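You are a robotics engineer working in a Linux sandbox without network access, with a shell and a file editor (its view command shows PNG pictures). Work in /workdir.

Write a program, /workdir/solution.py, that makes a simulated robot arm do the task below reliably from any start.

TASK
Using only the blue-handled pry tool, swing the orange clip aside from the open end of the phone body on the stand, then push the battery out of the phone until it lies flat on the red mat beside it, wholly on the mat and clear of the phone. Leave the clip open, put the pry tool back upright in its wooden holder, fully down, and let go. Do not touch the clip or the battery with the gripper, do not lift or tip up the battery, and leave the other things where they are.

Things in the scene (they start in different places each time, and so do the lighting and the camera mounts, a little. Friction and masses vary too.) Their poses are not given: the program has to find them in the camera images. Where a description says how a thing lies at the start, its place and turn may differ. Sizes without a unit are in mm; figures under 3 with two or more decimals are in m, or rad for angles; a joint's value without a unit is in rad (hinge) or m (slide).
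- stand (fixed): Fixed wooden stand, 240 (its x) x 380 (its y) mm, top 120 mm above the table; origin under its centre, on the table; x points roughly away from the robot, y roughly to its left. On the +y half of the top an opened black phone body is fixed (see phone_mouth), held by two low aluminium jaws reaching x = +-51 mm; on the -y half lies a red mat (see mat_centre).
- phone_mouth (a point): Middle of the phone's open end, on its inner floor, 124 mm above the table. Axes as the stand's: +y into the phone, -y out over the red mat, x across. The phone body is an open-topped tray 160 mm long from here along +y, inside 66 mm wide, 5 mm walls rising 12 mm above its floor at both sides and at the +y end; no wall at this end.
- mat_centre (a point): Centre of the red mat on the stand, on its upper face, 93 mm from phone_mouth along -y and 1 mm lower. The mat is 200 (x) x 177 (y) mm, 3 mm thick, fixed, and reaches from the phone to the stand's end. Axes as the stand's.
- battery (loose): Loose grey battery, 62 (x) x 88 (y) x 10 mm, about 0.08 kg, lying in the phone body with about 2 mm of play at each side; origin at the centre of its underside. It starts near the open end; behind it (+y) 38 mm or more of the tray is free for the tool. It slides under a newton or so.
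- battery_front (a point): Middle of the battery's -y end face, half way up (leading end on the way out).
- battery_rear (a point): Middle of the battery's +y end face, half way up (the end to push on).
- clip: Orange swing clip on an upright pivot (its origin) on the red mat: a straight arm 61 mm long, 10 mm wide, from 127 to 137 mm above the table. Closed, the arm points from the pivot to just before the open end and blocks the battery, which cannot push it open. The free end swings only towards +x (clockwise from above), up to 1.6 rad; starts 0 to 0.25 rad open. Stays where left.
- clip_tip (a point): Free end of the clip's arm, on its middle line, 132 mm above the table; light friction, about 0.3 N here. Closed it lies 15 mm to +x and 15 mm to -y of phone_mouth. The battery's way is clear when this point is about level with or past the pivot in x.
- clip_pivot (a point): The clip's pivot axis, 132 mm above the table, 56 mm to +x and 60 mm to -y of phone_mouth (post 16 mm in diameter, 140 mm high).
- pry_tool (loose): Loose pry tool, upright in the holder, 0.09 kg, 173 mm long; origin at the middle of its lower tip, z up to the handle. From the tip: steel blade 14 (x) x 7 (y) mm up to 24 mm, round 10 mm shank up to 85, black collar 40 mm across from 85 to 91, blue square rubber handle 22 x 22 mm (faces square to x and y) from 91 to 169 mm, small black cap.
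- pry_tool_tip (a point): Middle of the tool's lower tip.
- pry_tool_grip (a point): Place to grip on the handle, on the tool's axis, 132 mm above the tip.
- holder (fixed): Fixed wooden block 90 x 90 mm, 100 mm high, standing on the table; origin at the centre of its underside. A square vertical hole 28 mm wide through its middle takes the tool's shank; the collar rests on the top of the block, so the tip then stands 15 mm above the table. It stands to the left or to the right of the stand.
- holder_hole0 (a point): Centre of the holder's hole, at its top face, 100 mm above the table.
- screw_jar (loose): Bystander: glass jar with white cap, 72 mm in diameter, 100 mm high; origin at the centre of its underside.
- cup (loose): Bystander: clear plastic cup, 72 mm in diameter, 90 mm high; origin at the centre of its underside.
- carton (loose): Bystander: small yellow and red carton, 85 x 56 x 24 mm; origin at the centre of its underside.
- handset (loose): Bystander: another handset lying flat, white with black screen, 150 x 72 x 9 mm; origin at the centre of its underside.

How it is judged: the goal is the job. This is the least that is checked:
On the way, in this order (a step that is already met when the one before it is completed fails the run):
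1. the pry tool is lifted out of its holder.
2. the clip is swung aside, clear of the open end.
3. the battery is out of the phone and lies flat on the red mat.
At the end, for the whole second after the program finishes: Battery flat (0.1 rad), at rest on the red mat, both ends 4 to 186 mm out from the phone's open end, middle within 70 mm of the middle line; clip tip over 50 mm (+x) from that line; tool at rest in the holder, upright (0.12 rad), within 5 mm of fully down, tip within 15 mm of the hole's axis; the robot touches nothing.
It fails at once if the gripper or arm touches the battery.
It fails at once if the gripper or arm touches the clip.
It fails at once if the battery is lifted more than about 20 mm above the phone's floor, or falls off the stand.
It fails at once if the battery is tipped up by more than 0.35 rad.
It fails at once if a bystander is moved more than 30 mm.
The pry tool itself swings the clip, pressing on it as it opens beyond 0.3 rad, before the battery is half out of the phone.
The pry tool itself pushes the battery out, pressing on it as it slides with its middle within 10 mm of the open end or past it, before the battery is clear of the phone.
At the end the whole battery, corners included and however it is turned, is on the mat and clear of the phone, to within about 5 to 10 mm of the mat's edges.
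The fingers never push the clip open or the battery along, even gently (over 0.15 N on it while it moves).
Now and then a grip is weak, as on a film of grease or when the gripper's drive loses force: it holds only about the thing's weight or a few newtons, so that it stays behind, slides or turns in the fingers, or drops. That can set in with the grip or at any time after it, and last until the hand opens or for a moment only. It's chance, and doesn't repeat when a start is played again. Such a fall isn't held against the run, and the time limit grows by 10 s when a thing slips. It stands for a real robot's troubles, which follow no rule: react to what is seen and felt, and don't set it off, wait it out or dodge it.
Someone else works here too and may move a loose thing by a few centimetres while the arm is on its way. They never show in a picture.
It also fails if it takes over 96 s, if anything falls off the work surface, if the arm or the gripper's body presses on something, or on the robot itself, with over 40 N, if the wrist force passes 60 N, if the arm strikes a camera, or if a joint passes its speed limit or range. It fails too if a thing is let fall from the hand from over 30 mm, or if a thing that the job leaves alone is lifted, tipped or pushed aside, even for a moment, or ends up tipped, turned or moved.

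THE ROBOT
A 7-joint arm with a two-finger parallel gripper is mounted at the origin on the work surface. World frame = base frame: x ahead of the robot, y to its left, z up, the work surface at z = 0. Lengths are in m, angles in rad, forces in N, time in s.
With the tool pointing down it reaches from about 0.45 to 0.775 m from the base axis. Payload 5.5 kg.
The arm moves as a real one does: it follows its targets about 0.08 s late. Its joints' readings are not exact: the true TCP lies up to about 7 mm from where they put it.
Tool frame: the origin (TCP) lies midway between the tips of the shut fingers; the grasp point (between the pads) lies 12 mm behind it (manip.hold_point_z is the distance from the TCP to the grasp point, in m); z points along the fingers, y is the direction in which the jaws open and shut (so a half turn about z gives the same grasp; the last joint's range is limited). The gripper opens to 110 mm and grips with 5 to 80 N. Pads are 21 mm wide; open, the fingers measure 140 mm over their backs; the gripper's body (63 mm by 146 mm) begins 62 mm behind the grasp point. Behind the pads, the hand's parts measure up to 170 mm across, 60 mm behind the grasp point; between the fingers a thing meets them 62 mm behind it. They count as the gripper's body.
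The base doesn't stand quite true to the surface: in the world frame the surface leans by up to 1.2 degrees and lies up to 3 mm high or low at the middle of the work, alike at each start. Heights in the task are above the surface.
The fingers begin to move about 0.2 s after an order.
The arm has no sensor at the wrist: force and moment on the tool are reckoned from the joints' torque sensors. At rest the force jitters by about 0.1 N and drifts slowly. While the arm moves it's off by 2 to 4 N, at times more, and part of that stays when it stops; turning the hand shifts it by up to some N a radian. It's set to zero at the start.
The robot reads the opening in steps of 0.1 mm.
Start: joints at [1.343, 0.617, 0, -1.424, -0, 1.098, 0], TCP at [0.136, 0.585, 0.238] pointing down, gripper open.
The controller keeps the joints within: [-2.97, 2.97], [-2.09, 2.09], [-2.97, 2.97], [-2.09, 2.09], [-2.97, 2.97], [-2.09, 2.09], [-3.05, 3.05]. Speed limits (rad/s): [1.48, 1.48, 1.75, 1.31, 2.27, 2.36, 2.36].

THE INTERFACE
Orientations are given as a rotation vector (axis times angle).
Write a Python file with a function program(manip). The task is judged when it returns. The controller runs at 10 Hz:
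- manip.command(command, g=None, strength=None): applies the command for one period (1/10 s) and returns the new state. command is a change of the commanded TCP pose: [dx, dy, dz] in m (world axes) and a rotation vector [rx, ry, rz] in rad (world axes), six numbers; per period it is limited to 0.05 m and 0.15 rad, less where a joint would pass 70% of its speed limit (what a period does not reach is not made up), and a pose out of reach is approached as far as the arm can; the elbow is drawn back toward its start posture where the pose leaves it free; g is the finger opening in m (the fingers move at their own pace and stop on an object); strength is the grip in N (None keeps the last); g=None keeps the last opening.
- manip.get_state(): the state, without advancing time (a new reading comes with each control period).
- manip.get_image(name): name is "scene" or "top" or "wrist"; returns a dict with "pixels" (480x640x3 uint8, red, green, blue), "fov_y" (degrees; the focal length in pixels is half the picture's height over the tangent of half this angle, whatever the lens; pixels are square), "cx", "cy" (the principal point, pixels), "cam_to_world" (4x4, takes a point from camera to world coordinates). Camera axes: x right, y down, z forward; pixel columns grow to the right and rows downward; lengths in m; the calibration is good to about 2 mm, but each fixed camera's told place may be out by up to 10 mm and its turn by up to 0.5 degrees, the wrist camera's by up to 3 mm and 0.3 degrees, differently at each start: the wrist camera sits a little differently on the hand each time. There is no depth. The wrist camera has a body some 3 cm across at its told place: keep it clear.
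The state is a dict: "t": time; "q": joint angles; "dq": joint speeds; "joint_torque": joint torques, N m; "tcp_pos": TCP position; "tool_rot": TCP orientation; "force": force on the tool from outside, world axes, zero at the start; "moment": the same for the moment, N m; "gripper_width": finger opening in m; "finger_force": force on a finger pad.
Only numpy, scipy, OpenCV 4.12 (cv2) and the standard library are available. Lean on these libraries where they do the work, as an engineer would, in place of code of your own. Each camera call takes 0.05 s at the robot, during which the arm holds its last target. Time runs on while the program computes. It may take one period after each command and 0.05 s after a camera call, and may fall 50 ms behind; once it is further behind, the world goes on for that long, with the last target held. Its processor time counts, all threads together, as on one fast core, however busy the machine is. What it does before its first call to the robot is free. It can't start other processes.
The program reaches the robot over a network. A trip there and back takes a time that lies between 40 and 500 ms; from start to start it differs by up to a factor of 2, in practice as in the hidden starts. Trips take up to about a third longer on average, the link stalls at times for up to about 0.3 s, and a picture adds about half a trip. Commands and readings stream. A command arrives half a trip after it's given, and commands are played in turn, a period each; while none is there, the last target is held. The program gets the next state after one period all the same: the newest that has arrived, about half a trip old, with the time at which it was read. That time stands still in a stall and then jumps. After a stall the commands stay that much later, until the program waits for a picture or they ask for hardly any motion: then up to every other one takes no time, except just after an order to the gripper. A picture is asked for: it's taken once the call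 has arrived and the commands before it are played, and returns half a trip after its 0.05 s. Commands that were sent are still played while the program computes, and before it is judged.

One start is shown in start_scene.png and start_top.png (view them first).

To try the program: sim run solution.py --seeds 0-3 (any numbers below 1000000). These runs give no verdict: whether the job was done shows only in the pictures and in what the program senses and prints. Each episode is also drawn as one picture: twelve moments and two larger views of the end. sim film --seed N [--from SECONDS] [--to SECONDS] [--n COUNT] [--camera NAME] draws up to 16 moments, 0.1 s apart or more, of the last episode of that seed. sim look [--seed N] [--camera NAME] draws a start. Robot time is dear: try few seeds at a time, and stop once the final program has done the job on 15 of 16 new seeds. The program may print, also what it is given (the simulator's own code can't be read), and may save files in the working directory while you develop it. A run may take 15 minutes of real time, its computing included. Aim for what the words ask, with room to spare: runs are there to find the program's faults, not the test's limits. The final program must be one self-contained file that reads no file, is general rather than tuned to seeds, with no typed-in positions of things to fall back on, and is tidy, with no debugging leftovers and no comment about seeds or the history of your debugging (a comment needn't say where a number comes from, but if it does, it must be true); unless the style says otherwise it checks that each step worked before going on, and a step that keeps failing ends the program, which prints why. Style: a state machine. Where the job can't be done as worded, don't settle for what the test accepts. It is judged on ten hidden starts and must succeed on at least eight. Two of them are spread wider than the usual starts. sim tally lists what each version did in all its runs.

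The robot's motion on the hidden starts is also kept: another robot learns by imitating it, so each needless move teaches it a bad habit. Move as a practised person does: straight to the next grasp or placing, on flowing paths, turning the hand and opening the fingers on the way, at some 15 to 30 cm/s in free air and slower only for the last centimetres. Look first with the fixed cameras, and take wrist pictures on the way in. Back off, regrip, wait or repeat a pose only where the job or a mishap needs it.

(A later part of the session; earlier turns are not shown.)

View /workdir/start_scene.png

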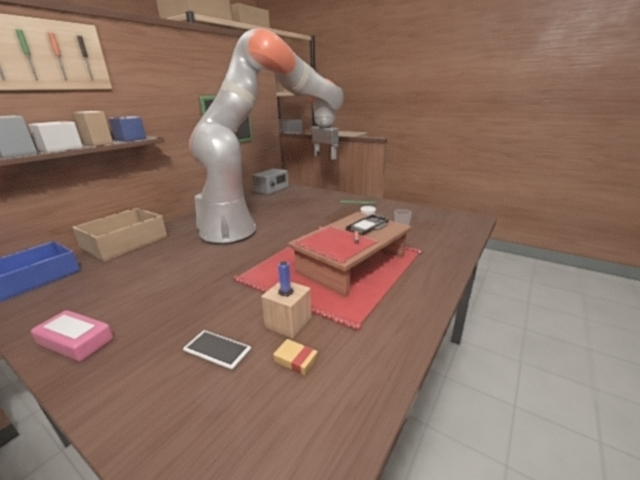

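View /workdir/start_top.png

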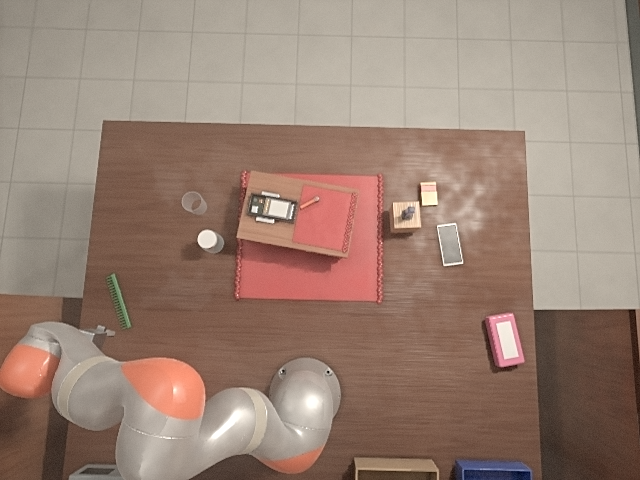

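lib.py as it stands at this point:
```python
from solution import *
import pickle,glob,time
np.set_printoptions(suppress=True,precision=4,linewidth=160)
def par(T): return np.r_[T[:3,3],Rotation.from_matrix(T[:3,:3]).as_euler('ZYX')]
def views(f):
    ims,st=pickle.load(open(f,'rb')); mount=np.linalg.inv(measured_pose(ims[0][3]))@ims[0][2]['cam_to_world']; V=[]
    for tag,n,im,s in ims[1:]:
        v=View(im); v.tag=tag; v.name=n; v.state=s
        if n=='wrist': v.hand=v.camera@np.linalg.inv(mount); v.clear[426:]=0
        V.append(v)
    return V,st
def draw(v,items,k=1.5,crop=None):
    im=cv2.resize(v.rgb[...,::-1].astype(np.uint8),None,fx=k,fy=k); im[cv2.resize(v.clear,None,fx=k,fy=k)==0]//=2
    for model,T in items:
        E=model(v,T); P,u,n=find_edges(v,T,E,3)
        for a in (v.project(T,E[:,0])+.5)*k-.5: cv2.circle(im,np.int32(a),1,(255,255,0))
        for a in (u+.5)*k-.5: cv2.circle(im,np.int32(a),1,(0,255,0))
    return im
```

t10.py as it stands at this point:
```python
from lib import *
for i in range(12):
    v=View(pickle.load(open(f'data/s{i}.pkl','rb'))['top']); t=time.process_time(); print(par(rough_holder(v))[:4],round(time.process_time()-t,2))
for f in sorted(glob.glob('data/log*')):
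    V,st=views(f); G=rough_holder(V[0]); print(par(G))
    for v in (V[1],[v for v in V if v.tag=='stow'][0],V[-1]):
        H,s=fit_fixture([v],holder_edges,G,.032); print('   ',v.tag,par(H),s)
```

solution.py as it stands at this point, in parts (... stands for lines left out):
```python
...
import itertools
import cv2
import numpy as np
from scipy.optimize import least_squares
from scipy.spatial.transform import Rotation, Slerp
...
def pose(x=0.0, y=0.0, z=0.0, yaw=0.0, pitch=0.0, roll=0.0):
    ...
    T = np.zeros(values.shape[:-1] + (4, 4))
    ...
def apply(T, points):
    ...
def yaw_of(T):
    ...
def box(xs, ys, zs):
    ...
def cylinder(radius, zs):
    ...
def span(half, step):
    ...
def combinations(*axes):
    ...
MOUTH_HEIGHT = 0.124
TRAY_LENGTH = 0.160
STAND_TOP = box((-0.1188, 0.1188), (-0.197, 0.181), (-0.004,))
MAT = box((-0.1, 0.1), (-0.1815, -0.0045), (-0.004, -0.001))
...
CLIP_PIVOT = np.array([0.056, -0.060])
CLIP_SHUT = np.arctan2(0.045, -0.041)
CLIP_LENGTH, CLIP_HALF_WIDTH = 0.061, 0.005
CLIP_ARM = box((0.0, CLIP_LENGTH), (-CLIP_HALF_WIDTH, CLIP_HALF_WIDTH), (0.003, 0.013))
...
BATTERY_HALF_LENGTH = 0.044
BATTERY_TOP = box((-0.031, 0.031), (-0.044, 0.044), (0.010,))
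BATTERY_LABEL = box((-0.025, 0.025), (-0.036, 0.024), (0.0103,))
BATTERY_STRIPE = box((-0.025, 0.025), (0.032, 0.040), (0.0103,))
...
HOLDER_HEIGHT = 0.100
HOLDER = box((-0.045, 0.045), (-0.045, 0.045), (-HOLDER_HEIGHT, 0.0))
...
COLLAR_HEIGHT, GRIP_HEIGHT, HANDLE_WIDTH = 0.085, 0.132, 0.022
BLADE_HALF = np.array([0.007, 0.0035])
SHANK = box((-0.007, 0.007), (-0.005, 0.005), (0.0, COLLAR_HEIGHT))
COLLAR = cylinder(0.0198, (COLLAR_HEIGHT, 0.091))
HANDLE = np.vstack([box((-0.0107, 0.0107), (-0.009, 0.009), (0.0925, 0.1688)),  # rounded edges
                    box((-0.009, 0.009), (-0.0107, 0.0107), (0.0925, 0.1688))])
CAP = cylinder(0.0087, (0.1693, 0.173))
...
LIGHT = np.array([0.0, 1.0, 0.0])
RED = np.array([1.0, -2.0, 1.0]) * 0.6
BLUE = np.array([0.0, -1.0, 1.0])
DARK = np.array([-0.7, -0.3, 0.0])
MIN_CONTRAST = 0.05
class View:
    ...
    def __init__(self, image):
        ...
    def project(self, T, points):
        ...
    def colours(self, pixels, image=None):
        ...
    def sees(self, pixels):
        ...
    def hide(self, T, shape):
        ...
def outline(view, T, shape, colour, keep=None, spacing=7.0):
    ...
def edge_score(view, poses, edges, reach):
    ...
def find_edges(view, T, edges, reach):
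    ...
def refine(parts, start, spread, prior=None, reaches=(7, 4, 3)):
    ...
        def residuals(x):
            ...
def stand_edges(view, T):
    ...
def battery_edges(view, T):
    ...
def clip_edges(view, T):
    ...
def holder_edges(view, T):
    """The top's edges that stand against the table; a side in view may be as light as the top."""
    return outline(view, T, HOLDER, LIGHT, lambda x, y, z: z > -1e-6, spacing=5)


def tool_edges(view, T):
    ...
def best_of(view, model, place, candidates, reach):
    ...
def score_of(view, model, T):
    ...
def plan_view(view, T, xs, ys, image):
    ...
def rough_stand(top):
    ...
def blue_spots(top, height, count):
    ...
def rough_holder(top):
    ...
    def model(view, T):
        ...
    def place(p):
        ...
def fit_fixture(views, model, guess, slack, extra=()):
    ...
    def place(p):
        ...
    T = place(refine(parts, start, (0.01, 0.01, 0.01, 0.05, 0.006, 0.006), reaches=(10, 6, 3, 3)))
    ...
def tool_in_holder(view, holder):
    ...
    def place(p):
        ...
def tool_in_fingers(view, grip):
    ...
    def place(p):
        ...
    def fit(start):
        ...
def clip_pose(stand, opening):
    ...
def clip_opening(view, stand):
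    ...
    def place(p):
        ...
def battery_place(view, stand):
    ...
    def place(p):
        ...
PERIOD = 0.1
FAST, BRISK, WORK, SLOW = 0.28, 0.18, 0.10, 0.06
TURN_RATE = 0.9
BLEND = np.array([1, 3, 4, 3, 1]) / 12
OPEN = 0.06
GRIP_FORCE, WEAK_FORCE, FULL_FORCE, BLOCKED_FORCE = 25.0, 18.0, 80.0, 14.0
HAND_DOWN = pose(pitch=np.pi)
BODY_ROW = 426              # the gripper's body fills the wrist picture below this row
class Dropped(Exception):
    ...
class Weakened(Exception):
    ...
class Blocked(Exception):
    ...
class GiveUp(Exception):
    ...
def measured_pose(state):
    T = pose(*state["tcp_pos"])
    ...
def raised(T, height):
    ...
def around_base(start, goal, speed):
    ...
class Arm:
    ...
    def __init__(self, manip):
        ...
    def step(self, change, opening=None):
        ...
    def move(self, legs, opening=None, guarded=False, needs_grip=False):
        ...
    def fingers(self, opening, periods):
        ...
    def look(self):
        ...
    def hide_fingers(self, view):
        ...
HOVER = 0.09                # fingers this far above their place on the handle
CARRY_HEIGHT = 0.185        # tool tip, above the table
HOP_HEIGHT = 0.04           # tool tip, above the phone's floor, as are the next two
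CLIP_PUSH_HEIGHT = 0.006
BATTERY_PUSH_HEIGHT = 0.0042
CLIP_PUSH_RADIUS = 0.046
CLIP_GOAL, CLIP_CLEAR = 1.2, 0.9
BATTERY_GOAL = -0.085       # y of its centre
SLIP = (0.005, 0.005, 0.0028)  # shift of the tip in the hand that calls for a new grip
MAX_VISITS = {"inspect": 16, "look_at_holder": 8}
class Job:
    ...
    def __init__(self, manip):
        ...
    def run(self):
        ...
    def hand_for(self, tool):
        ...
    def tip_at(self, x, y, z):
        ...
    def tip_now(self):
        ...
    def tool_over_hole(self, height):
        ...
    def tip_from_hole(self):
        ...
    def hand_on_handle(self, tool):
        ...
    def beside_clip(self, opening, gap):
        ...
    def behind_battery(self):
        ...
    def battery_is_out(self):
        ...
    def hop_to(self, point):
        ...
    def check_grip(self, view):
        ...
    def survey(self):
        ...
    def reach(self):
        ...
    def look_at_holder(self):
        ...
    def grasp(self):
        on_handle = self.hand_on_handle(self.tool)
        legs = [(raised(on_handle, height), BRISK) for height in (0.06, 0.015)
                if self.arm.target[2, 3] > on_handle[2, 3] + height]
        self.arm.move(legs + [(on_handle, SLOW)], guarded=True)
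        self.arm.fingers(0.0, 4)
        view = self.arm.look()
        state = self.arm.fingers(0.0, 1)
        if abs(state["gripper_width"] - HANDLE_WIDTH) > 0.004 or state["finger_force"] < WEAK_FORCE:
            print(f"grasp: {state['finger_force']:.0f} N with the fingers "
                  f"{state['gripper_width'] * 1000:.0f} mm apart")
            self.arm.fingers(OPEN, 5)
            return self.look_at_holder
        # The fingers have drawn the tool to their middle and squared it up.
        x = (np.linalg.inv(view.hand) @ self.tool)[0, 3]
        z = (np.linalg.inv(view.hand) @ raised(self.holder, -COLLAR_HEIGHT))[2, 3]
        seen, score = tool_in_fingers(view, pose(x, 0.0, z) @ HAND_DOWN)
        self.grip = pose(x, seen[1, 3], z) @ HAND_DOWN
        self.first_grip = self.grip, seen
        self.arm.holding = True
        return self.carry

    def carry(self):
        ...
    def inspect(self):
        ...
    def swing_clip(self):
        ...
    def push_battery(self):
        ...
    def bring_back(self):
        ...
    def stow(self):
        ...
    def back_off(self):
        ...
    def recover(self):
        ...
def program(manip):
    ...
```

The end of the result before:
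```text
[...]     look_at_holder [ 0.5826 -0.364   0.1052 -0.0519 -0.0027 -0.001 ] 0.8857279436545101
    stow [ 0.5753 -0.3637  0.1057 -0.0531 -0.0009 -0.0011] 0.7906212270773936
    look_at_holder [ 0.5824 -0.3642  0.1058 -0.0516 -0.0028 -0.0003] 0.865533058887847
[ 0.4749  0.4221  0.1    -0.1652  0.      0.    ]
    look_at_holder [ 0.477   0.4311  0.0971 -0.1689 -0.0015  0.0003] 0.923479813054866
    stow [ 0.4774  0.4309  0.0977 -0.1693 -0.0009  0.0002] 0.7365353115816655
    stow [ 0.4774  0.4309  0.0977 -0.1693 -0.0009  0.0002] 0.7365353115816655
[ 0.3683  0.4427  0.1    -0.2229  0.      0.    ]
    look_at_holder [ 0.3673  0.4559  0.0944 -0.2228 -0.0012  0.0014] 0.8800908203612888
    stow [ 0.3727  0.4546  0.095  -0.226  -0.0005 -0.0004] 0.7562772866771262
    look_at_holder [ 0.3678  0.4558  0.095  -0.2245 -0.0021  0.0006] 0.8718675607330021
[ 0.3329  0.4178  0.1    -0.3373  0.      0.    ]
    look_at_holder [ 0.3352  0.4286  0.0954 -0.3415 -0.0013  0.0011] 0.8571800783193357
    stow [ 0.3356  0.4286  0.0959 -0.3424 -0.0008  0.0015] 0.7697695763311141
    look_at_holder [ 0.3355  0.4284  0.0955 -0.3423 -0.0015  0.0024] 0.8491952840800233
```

```bash
cd /workdir; cat > t10.py <<'E'
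from lib import *
full=lambda v,T:np.vstack([holder_edges(v,T),outline(v,T,HOLDER,LIGHT,lambda x,y,z:z<-1e-6,spacing=8)])
rng=np.random.default_rng(0)
for f in sorted(glob.glob('data/log*')):
    V,st=views(f); G=rough_holder(V[0]); print(par(G))
    for v in (V[1],[v for v in V if v.tag=='stow'][0],V[-1]):
      for m in (holder_edges,full):
        R=np.array([par(fit_fixture([v],m,pose(*rng.uniform(-.012,.012,2),rng.uniform(-.006,.006))@G@pose(yaw=rng.uniform(-.05,.05)),.032)[0]) for _ in range(12)]); print('   ',v.tag[:5],np.median(R,0)[:4],np.ptp(R,axis=0)[:4])
E
python3 t10.py
```

```text
[ 0.5885 -0.3641  0.1    -0.0534  0.      0.    ]
    look_ [ 0.5826 -0.364   0.1052 -0.0519] [0.     0.     0.     0.0002]
    look_ [ 0.5826 -0.364   0.1055 -0.052 ] [0.     0.     0.     0.0002]
    stow [ 0.5788 -0.3639  0.1058 -0.052 ] [0.0071 0.0004 0.0001 0.0025]
    stow [ 0.5828 -0.3641  0.1063 -0.051 ] [0.     0.     0.0001 0.0003]
    look_ [ 0.5824 -0.3642  0.1058 -0.0516] [0.     0.     0.     0.0004]
    look_ [ 0.5824 -0.3642  0.1061 -0.0518] [0.     0.     0.     0.0003]
[ 0.4749  0.4221  0.1    -0.1652  0.      0.    ]
    look_ [ 0.477   0.4311  0.0971 -0.1688] [0.     0.     0.     0.0003]
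    look_ [ 0.4769  0.4311  0.0973 -0.1693] [0.     0.     0.     0.0002]
    stow [ 0.4774  0.4309  0.0977 -0.1691] [0.     0.     0.0001 0.0005]
    stow [ 0.4777  0.4308  0.0979 -0.1696] [0.     0.     0.0001 0.0006]
    stow [ 0.4774  0.4309  0.0977 -0.1692] [0.     0.     0.0001 0.0004]
    stow [ 0.4777  0.4309  0.0979 -0.1697] [0.     0.     0.0001 0.0006]
[ 0.3683  0.4427  0.1    -0.2229  0.      0.    ]
    look_ [ 0.3673  0.4559  0.0944 -0.2227] [0.     0.     0.     0.0002]
    look_ [ 0.3675  0.4559  0.0948 -0.2237] [0.     0.     0.     0.0002]
    stow [ 0.3743  0.4542  0.0952 -0.2265] [0.0022 0.0005 0.0002 0.0011]
    stow [ 0.368   0.4557  0.0955 -0.2252] [0.0001 0.     0.0001 0.0004]
    look_ [ 0.3678  0.4558  0.095  -0.2244] [0.     0.     0.     0.0002]
    look_ [ 0.3678  0.4558  0.0953 -0.2247] [0.     0.     0.     0.0002]
[ 0.3329  0.4178  0.1    -0.3373  0.      0.    ]
    look_ [ 0.3352  0.4286  0.0954 -0.3415] [0.     0.     0.     0.0004]
    look_ [ 0.3352  0.4286  0.0957 -0.3419] [0.     0.     0.     0.0002]
    stow [ 0.3356  0.4286  0.0959 -0.3426] [0.0049 0.0018 0.0001 0.0018]
    stow [ 0.336   0.4284  0.0962 -0.3432] [0.0053 0.0019 0.0003 0.0014]
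    look_ [ 0.3355  0.4284  0.0955 -0.3421] [0.     0.     0.     0.0003]
    look_ [ 0.3355  0.4284  0.0959 -0.3422] [0.     0.     0.     0.0002]
```

```bash
cd /workdir; python3 - <<'E'
s=open('p1.py').read()
s=s.replace('''    """The top's edges that stand against the table; a side in view may be as light as the top."""
    return outline(view, T, HOLDER, LIGHT, lambda x, y, z: z > -1e-6, spacing=5)''','''    """The block's silhouette only: a side in view may be as light as the top."""
    return np.vstack([outline(view, T, HOLDER, LIGHT, lambda x, y, z: z > -1e-6, spacing=5),
                      outline(view, T, HOLDER, LIGHT, lambda x, y, z: z < -1e-6, spacing=8)])''')
open('p1.py','w').write(s)
s=open('p2.py').read()
s=s.replace("state = self.arm.fingers(0.0, 1)","state = self.manip.get_state()").replace("self.arm.fingers(0.0, 4)","self.arm.fingers(0.0, 5)")
open('p2.py','w').write(s)
E
cat p1.py p2.py > solution.py; cat solution.py dbg.py > dev.py; sim run dev.py --seeds 12-19 > o.txt; cat o.txt | sed 's/array//g' | cut -c1-150
```

```text
seed 12: ran (23.53 s, 0.33 s of it while the program computed)
  peaks (forces smoothed over 0.04 s; joint_speed as a share of its limit): {'wrist_N': 2.57, 'joint_speed': 0.31}
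  printed:
    0.2 survey w=0.1105 ff=0.0
    0.5 reach w=0.1105 ff=0.0
    5.5 look_at_holder w=0.0600 ff=0.0
          fit_fixture (([ 0.4159, -0.4281,  0.1045, -0.2768, -0.0165, -0.0002]), 0.91)
          tool_in_holder (([-0.0018, -0.0012, -0.085 ,  0.1404,  0.    ,  0.    ]), 0.86)
    5.8 grasp w=0.0600 ff=0.0
          tool_in_fingers (([-0.0016, -0.    ,  0.1207,  0.    , -0.0221,  0.    ]), 0.84)
    7.6 carry w=0.0219 ff=24.9
    10.5 inspect w=0.0219 ff=24.9
          tool_in_fingers (([-0.0014, -0.0001,  0.121 ,  0.    , -0.0214,  0.    ]), 0.9)
          fit_fixture (([ 0.5601,  0.0414,  0.1251, -0.1317, -0.0035,  0.0036]), 0.93)
          clip_opening (0.21, 0.97)
          battery_place (([-0.0013,  0.0567, -0.0056]), 0.99)
    10.8 swing_clip w=0.0219 ff=24.9
    13.4 inspect w=0.0219 ff=24.9
          tool_in_fingers (([-0.0013, -0.0001,  0.1215, -0.    , -0.0242,  0.    ]), 0.83)
          fit_fixture (([ 0.5597,  0.0412,  0.1269, -0.1306, -0.0156,  0.0036]), 0.84)
          clip_opening (1.11, 0.85)
          battery_place (([-0.0012,  0.0571, -0.0077]), 0.99)
    13.6 push_battery w=0.0219 ff=24.9
    16.2 inspect w=0.0219 ff=24.9
          tool_in_fingers (([-0.0014, -0.0001,  0.1209,  0.    , -0.0221,  0.    ]), 0.9)
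          clip_opening (1.15, 0.97)
          battery_place (([-0.0007, -0.0848, -0.0001]), 0.99)
    16.5 bring_back w=0.0219 ff=24.9
    19.0 stow w=0.0219 ff=24.9
          tool_in_fingers (([-0.0016, -0.0001,  0.1217, -0.    , -0.0257, -0.    ]), 0.95)
    22.0 look_at_holder w=0.0600 ff=0.0
          tool_in_holder (([-0.0005,  0.0003, -0.085 ,  0.0077,  0.    ,  0.    ]), 0.85)
    done: the clip is open, the battery is on the mat, the tool is in its holder
seed 13: ran (22.78 s, 0.4 s of it while the program computed)
  peaks (forces smoothed over 0.04 s; joint_speed as a share of its limit): {'wrist_N': 2.67, 'joint_speed': 0.3}
  printed:
    0.2 survey w=0.1105 ff=0.0
    0.6 reach w=0.1105 ff=0.0
    5.2 look_at_holder w=0.0600 ff=0.0
          fit_fixture (([ 0.5134, -0.3508,  0.1056, -0.2941, -0.0182,  0.0014]), 0.89)
          tool_in_holder (([ 0.0001,  0.0004, -0.085 ,  0.1149,  0.    ,  0.    ]), 0.82)
    5.6 grasp w=0.0600 ff=0.0
          tool_in_fingers (([-0.0023, -0.0018,  0.1208, -0.    , -0.0219,  0.    ]), 0.9)
    7.5 carry w=0.0219 ff=25.0
    9.8 inspect w=0.0219 ff=25.0
          tool_in_fingers (([-0.0021, -0.0018,  0.121 , -0.    , -0.0219, -0.    ]), 0.96)
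          fit_fixture (([ 0.521 , -0.0305,  0.1238, -0.0976, -0.0056, -0.001 ]), 0.86)
          clip_opening (0.22, 0.93)
          battery_place (([-0.002 ,  0.067 , -0.0078]), 0.99)
    10.1 swing_clip w=0.0219 ff=25.0
    12.7 inspect w=0.0219 ff=25.0
          tool_in_fingers (([-0.002 , -0.0018,  0.1207, -0.    , -0.0196,  0.    ]), 0.86)
          fit_fixture (([ 0.5204, -0.0306,  0.126 , -0.095 , -0.0189, -0.0008]), 0.67)
          clip_opening (1.13, 0.95)
          battery_place (([-0.0015,  0.0674, -0.0128]), 0.99)
    13.1 push_battery w=0.0219 ff=25.0
    15.8 inspect w=0.0219 ff=25.0
          tool_in_fingers (([-0.0021, -0.0017,  0.1209, -0.    , -0.021 ,  0.    ]), 0.93)
          clip_opening (1.15, 0.93)
          battery_place (([-0.0007, -0.0844,  0.0021]), 0.99)
    16.1 bring_back w=0.0219 ff=25.0
    18.0 stow w=0.0219 ff=25.0
          tool_in_fingers (([-0.0022, -0.0018,  0.1211, -0.    , -0.0225,  0.    ]), 0.91)
    21.1 look_at_holder w=0.0600 ff=0.0
          tool_in_holder (([ 0.0004,  0.0009, -0.085 ,  0.022 ,  0.    ,  0.    ]), 0.81)
    done: the clip is open, the battery is on the mat, the tool is in its holder
seed 14: ran (23.69 s, 0.36 s of it while the program computed)
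  peaks (forces smoothed over 0.04 s; joint_speed as a share of its limit): {'wrist_N': 2.62, 'joint_speed': 0.39}
  printed:
    0.2 survey w=0.1105 ff=0.0
    0.5 reach w=0.1105 ff=0.0
    5.5 look_at_holder w=0.0600 ff=0.0
          fit_fixture (([ 0.5594, -0.424 ,  0.1065,  0.1013, -0.0156, -0.0004]), 0.89)
          tool_in_holder (([ 0.0008, -0.0002, -0.085 ,  0.1338,  0.    ,  0.    ]), 0.87)
    5.8 grasp w=0.0600 ff=0.0
          tool_in_fingers (([-0.0015, -0.0011,  0.1225,  0.    , -0.0273,  0.    ]), 0.97)
    7.7 carry w=0.0220 ff=24.9
    10.5 inspect w=0.0220 ff=24.8
          tool_in_fingers (([-0.0014, -0.0012,  0.1226, -0.    , -0.0275, -0.    ]), 0.98)
          fit_fixture (([ 0.4936,  0.0393,  0.1208,  0.143 , -0.002 ,  0.0015]), 0.87)
          clip_opening (0.11, 0.89)
          battery_place (([-0.0009,  0.0615,  0.005 ]), 0.99)
    10.8 swing_clip w=0.0220 ff=24.8
    13.5 inspect w=0.0220 ff=24.8
          tool_in_fingers (([-0.0012, -0.0012,  0.1227,  0.    , -0.0264, -0.    ]), 0.84)
          fit_fixture (([ 0.4934,  0.0389,  0.1236,  0.1414, -0.0174, -0.0018]), 0.82)
          clip_opening (1.12, 0.74)
          battery_place (([-0.0005,  0.0619,  0.0047]), 0.99)
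    13.8 push_battery w=0.0220 ff=24.8
    16.4 inspect w=0.0220 ff=24.8
          tool_in_fingers (([-0.0013, -0.0013,  0.1233, -0.    , -0.0297, -0.    ]), 0.97)
          clip_opening (1.14, 0.89)
          battery_place (([-0.0007, -0.0848, -0.01  ]), 0.99)
    16.7 bring_back w=0.0220 ff=24.8
    19.1 stow w=0.0220 ff=24.8
          tool_in_fingers (([-0.0016, -0.0012,  0.1228,  0.    , -0.0292,  0.    ]), 0.93)
    22.1 look_at_holder w=0.0600 ff=0.0
          tool_in_holder (([-0.0001,  0.0009, -0.085 ,  0.0029,  0.    ,  0.    ]), 0.88)
    done: the clip is open, the battery is on the mat, the tool is in its holder
seed 15: ran (33.12 s, 0.71 s of it while the program computed)
  peaks (forces smoothed over 0.04 s; joint_speed as a share of its limit): {'wrist_N': 2.72, 'joint_speed': 0.35}
  printed:
    0.2 survey w=0.1105 ff=0.0
    0.6 reach w=0.1105 ff=0.0
    5.4 look_at_holder w=0.0600 ff=0.0
          fit_fixture (([ 0.5172, -0.3759,  0.1063,  0.0364, -0.0122, -0.0022]), 0.91)
          tool_in_holder (([-0.0006,  0.002 , -0.085 ,  0.1202,  0.    ,  0.    ]), 0.86)
    5.7 grasp w=0.0600 ff=0.0
          tool_in_fingers (([ 0.0004,  0.0011,  0.1064,  0.    ,  0.0576, -0.    ]), 0.78)
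    7.5 carry w=0.0219 ff=25.0
    10.0 inspect w=0.0219 ff=25.0
          tool_in_fingers (([0.    , 0.0006, 0.1082, 0.    , 0.0475, 0.    ]), 0.74)
          fit_fixture (([ 0.5559, -0.0095,  0.126 , -0.1873, -0.0026,  0.0037]), 0.86)
          clip_opening (0.11, 0.81)
          battery_place (([-0.001 ,  0.0554,  0.0014]), 0.99)
    10.3 swing_clip w=0.0219 ff=25.0
    13.0 inspect w=0.0219 ff=25.0
          tool_in_fingers (([-0.0012,  0.0023,  0.1219,  0.    , -0.0185,  0.    ]), 0.83)
    the tool has slipped: its tip is 16 mm off
          fit_fixture (([ 0.5555, -0.0099,  0.1275, -0.1858, -0.0173,  0.0068]), 0.9)
          clip_opening (1.1, 0.78)
          battery_place (([-0.0006,  0.0558, -0.0016]), 0.99)
    13.6 bring_back w=0.0219 ff=25.0
    16.0 stow w=0.0219 ff=25.0
          tool_in_fingers (([0.0004, 0.0011, 0.1059, 0.    , 0.0598, 0.    ]), 0.71)
    18.2 look_at_holder w=0.0219 ff=25.0
          tool_in_holder (([ 0.0003,  0.0006, -0.085 ,  0.2747,  0.    ,  0.    ]), 0.9)
    18.4 grasp w=0.0589 ff=0.0
          tool_in_fingers (([ 0.0017,  0.0005,  0.1197, -0.    ,  0.0069,  0.    ]), 0.71)
    20.0 carry w=0.0252 ff=24.9
    23.0 inspect w=0.0252 ff=24.9
          tool_in_fingers (([ 0.0001,  0.0019,  0.12  , -0.    , -0.0119, -0.    ]), 0.83)
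          clip_opening (1.1, 0.74)
          battery_place (([-0.0007,  0.0562, -0.0003]), 0.99)
    23.3 push_battery w=0.0252 ff=24.9
    26.1 inspect w=0.0252 ff=24.9
          tool_in_fingers (([ 0.0001,  0.0019,  0.1199, -0.    , -0.0114, -0.    ]), 0.9)
          clip_opening (1.14, 0.84)
          battery_place (([-0.0046, -0.0839, -0.2384]), 0.7)
    26.4 bring_back w=0.0252 ff=24.9
    28.4 stow w=0.0252 ff=24.9
          tool_in_fingers (([-0.0002,  0.0019,  0.12  , -0.    , -0.0134, -0.    ]), 0.94)
    31.4 look_at_holder w=0.0600 ff=0.0
          tool_in_holder (([-0.0014,  0.0018, -0.085 , -0.1993,  0.    ,  0.    ]), 0.8)
    done: the clip is open, the battery is on the mat, the tool is in its holder
seed 16: stopped at 20.90 s: the force at the wrist passed 60 N (20.9 s, 1.13 s of it while the program computed)
  peaks (forces smoothed over 0.04 s; joint_speed as a share of its limit): {'wrist_N': 60.17, 'joint_speed': 0.7}
  printed:
    0.1 survey w=0.1105 ff=0.0
    0.5 reach w=0.1105 ff=0.0
    5.3 look_at_holder w=0.0600 ff=0.0
          fit_fixture (([ 0.5278, -0.3652,  0.106 , -0.2439, -0.009 , -0.0008]), 0.8)
          tool_in_holder (([-0.0014, -0.0009, -0.085 , -0.0613,  0.    ,  0.    ]), 0.82)
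    5.5 grasp w=0.0600 ff=0.0
    grasp: 3 N with the fingers 22 mm apart
    7.8 look_at_holder w=0.0587 ff=0.0
          tool_in_holder (([-0.0016, -0.0006, -0.085 , -0.058 ,  0.    ,  0.    ]), 0.94)
    8.0 grasp w=0.0600 ff=0.0
          tool_in_fingers (([-0.0022,  0.0002,  0.1214,  0.    , -0.0247, -0.    ]), 0.9)
    9.2 carry w=0.0219 ff=25.0
    11.8 inspect w=0.0219 ff=25.0
          tool_in_fingers (([-0.0021,  0.0001,  0.1219,  0.    , -0.0261, -0.    ]), 0.97)
          fit_fixture (([ 0.5762,  0.0382,  0.1265, -0.0668, -0.0112, -0.0014]), 0.98)
          clip_opening (0.01, 0.85)
          battery_place (([-0.0008,  0.0534,  0.0117]), 0.99)
    12.1 swing_clip w=0.0219 ff=25.0
    14.8 inspect w=0.0219 ff=25.0
          tool_in_fingers (([0.0744, 0.0002, 0.1031, 0.    , 0.5319, 0.    ]), 0.79)
    the tool has slipped: its tip is 78 mm off
          fit_fixture (([ 0.5761,  0.038 ,  0.1275, -0.0669, -0.0148, -0.0036]), 0.83)
          clip_opening None
          battery_place (([-0.0013,  0.0543,  0.011 ]), 0.99)
    inspect: the clip or the battery is not seen
    16.4 inspect w=0.0219 ff=25.0
          tool_in_fingers (([0.075 , 0.0002, 0.1022, 0.    , 0.5375, 0.    ]), 0.8)
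    the tool has slipped: its tip is 79 mm off
          clip_opening (0.03, 0.71)
          battery_place (([-0.001 ,  0.0535,  0.0133]), 0.99)
    17.3 bring_back w=0.0219 ff=25.0
    19.4 stow w=0.0219 ff=25.0
          tool_in_fingers (([0.0698, 0.0002, 0.1059, 0.    , 0.5006, 0.    ]), 0.81)
    the tool has slipped: its tip is 73 mm off
seed 17: ran (22.2 s, 0.4 s of it while the program computed)
  peaks (forces smoothed over 0.04 s; joint_speed as a share of its limit): {'wrist_N': 2.69, 'joint_speed': 0.33}
  printed:
    0.1 survey w=0.1105 ff=0.0
    0.5 reach w=0.1105 ff=0.0
    5.1 look_at_holder w=0.0600 ff=0.0
          fit_fixture (([ 0.5637, -0.3432,  0.1069, -0.2955, -0.0182,  0.0014]), 0.86)
          tool_in_holder (([-0.0026, -0.0009, -0.085 , -0.0067,  0.    ,  0.    ]), 0.82)
    5.4 grasp w=0.0600 ff=0.0
          tool_in_fingers (([-0.002 ,  0.0003,  0.1212, -0.    , -0.0254,  0.    ]), 0.92)
    7.2 carry w=0.0219 ff=25.0
    9.6 inspect w=0.0219 ff=25.0
          tool_in_fingers (([-0.0018,  0.0002,  0.1207, -0.    , -0.0219,  0.    ]), 0.95)
          fit_fixture (([ 0.5132,  0.0204,  0.1254, -0.0512, -0.    ,  0.0019]), 0.88)
          clip_opening (0.19, 0.82)
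          battery_place (([-0.0003,  0.0592, -0.002 ]), 0.96)
    9.8 swing_clip w=0.0219 ff=25.0
    12.4 inspect w=0.0219 ff=25.0
          tool_in_fingers (([-0.0016,  0.0002,  0.1211, -0.    , -0.0225,  0.    ]), 0.9)
          fit_fixture (([ 0.5129,  0.0209,  0.126 , -0.0519, -0.0114,  0.0005]), 0.75)
          clip_opening (1.12, 0.91)
          battery_place (([-0.0011,  0.0595, -0.0056]), 0.99)
    12.7 push_battery w=0.0219 ff=25.0
    15.3 inspect w=0.0219 ff=25.0
          tool_in_fingers (([-0.0015,  0.0003,  0.1204, -0.    , -0.0188,  0.    ]), 0.95)
          clip_opening (1.15, 0.9)
          battery_place (([-0.0007, -0.0847, -0.0027]), 0.99)
    15.6 bring_back w=0.0219 ff=25.0
    17.6 stow w=0.0219 ff=25.0
          tool_in_fingers (([-0.0019,  0.0002,  0.1217, -0.    , -0.0268,  0.    ]), 0.94)
    20.6 look_at_holder w=0.0600 ff=0.0
          tool_in_holder (([-0.0004,  0.0002, -0.085 ,  0.006 ,  0.    ,  0.    ]), 0.83)
    done: the clip is open, the battery is on the mat, the tool is in its holder
seed 18: ran (21.12 s, 0.37 s of it while the program computed)
  peaks (forces smoothed over 0.04 s; joint_speed as a share of its limit): {'wrist_N': 2.64, 'joint_speed': 0.31}
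  printed:
    0.2 survey w=0.1105 ff=0.0
    0.6 reach w=0.1105 ff=0.0
    2.2 look_at_holder w=0.0600 ff=0.0
          fit_fixture (([ 0.3599,  0.4008,  0.0962,  0.2804, -0.0107, -0.0007]), 0.79)
          tool_in_holder (([-0.0002,  0.0008, -0.085 ,  0.0354,  0.    ,  0.    ]), 0.85)
    2.7 grasp w=0.0600 ff=0.0
          tool_in_fingers (([-0.0013, -0.0008,  0.1209, -0.    , -0.0151, -0.    ]), 0.9)
    4.6 carry w=0.0219 ff=25.0
    7.6 inspect w=0.0219 ff=25.0
          tool_in_fingers (([-0.0012, -0.0008,  0.1213, -0.    , -0.0153, -0.    ]), 0.98)
          fit_fixture (([ 0.4809, -0.0168,  0.1228, -0.169 ,  0.0017,  0.0027]), 0.88)
          clip_opening (0.11, 0.93)
          battery_place (([-0.0002,  0.0617,  0.0024]), 0.99)
    7.9 swing_clip w=0.0219 ff=25.0
    10.6 inspect w=0.0219 ff=25.0
          tool_in_fingers (([-0.0012, -0.0008,  0.1212, -0.    , -0.0152, -0.    ]), 0.92)
          fit_fixture (([ 0.4803, -0.0166,  0.1256, -0.1681, -0.0197,  0.0033]), 0.91)
          clip_opening (1.12, 0.9)
          battery_place (([ 0.0002,  0.0618, -0.0027]), 1.0)
    10.9 push_battery w=0.0219 ff=25.0
    13.6 inspect w=0.0219 ff=25.0
          tool_in_fingers (([-0.0011, -0.0008,  0.1212,  0.    , -0.0146, -0.    ]), 1.0)
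          clip_opening (1.17, 0.93)
          battery_place (([ 0.0007, -0.0842, -0.0019]), 0.98)
    13.8 bring_back w=0.0219 ff=25.0
    16.4 stow w=0.0219 ff=25.0
          tool_in_fingers (([-0.0012, -0.0008,  0.1213,  0.    , -0.0158, -0.    ]), 0.93)
    19.5 look_at_holder w=0.0600 ff=0.0
          tool_in_holder (([-0.0002,  0.0005, -0.085 , -0.0048,  0.    ,  0.    ]), 0.84)
    done: the clip is open, the battery is on the mat, the tool is in its holder
seed 19: ran (22.54 s, 0.37 s of it while the program computed)
  peaks (forces smoothed over 0.04 s; joint_speed as a share of its limit): {'wrist_N': 2.69, 'joint_speed': 0.27}
  printed:
    0.2 survey w=0.1105 ff=0.0
    0.6 reach w=0.1105 ff=0.0
    3.0 look_at_holder w=0.0600 ff=0.0
          fit_fixture (([ 0.6049,  0.3469,  0.1001, -0.0686, -0.0104,  0.0001]), 0.87)
          tool_in_holder (([-0.0003,  0.0017, -0.085 , -0.0972,  0.    ,  0.    ]), 0.79)
    3.2 grasp w=0.0600 ff=0.0
    grasp: 8 N with the fingers 22 mm apart
    5.6 look_at_holder w=0.0578 ff=0.0
          tool_in_holder (([-0.0006,  0.0029, -0.085 , -0.1058,  0.    ,  0.    ]), 0.93)
    5.8 grasp w=0.0600 ff=0.0
          tool_in_fingers (([-0.0021,  0.0011,  0.1216,  0.    , -0.0232,  0.    ]), 0.89)
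    7.1 carry w=0.0219 ff=24.9
    9.6 inspect w=0.0219 ff=24.9
          tool_in_fingers (([-0.0018,  0.0011,  0.1214, -0.    , -0.0209,  0.    ]), 0.94)
          fit_fixture (([ 0.6003,  0.0323,  0.1239, -0.185 , -0.0058,  0.0064]), 0.97)
          clip_opening (0.06, 0.92)
          battery_place (([-0.002 ,  0.0634,  0.0053]), 0.99)
    9.9 swing_clip w=0.0219 ff=24.9
    12.6 inspect w=0.0219 ff=24.9
          tool_in_fingers (([-0.0017,  0.0012,  0.1215,  0.    , -0.0205,  0.    ]), 0.84)
          fit_fixture (([ 0.6001,  0.0325,  0.1261, -0.186 , -0.0108, -0.0007]), 0.76)
          clip_opening (1.13, 0.66)
          battery_place (([-0.0027,  0.0639,  0.0039]), 0.99)
    12.9 push_battery w=0.0219 ff=24.9
    15.6 inspect w=0.0219 ff=24.9
          tool_in_fingers (([-0.0018,  0.0012,  0.1214,  0.    , -0.021 ,  0.    ]), 0.94)
          clip_opening (1.17, 0.94)
          battery_place (([-0.0027, -0.0847, -0.012 ]), 0.99)
    15.8 bring_back w=0.0219 ff=24.9
    17.9 stow w=0.0219 ff=24.9
          tool_in_fingers (([-0.0021,  0.0011,  0.122 ,  0.    , -0.0255,  0.    ]), 0.97)
    20.9 look_at_holder w=0.0600 ff=0.0
          tool_in_holder (([ 0.0005,  0.    , -0.085 , -0.0257,  0.    ,  0.    ]), 0.85)
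    done: the clip is open, the battery is on the mat, the tool is in its holder
seed 12 drawn, picture: /workdir/pics/film_26_12.png
seed 13 drawn, picture: /workdir/pics/film_26_13.png
seed 14 drawn, picture: /workdir/pics/film_26_14.png
seed 15 drawn, picture: /workdir/pics/film_26_15.png
seed 16 drawn, picture: /workdir/pics/film_26_16.png
seed 17 drawn, picture: /workdir/pics/film_26_17.png
seed 18 drawn, picture: /workdir/pics/film_26_18.png
seed 19 drawn, picture: /workdir/pics/film_26_19.png
8 run
```

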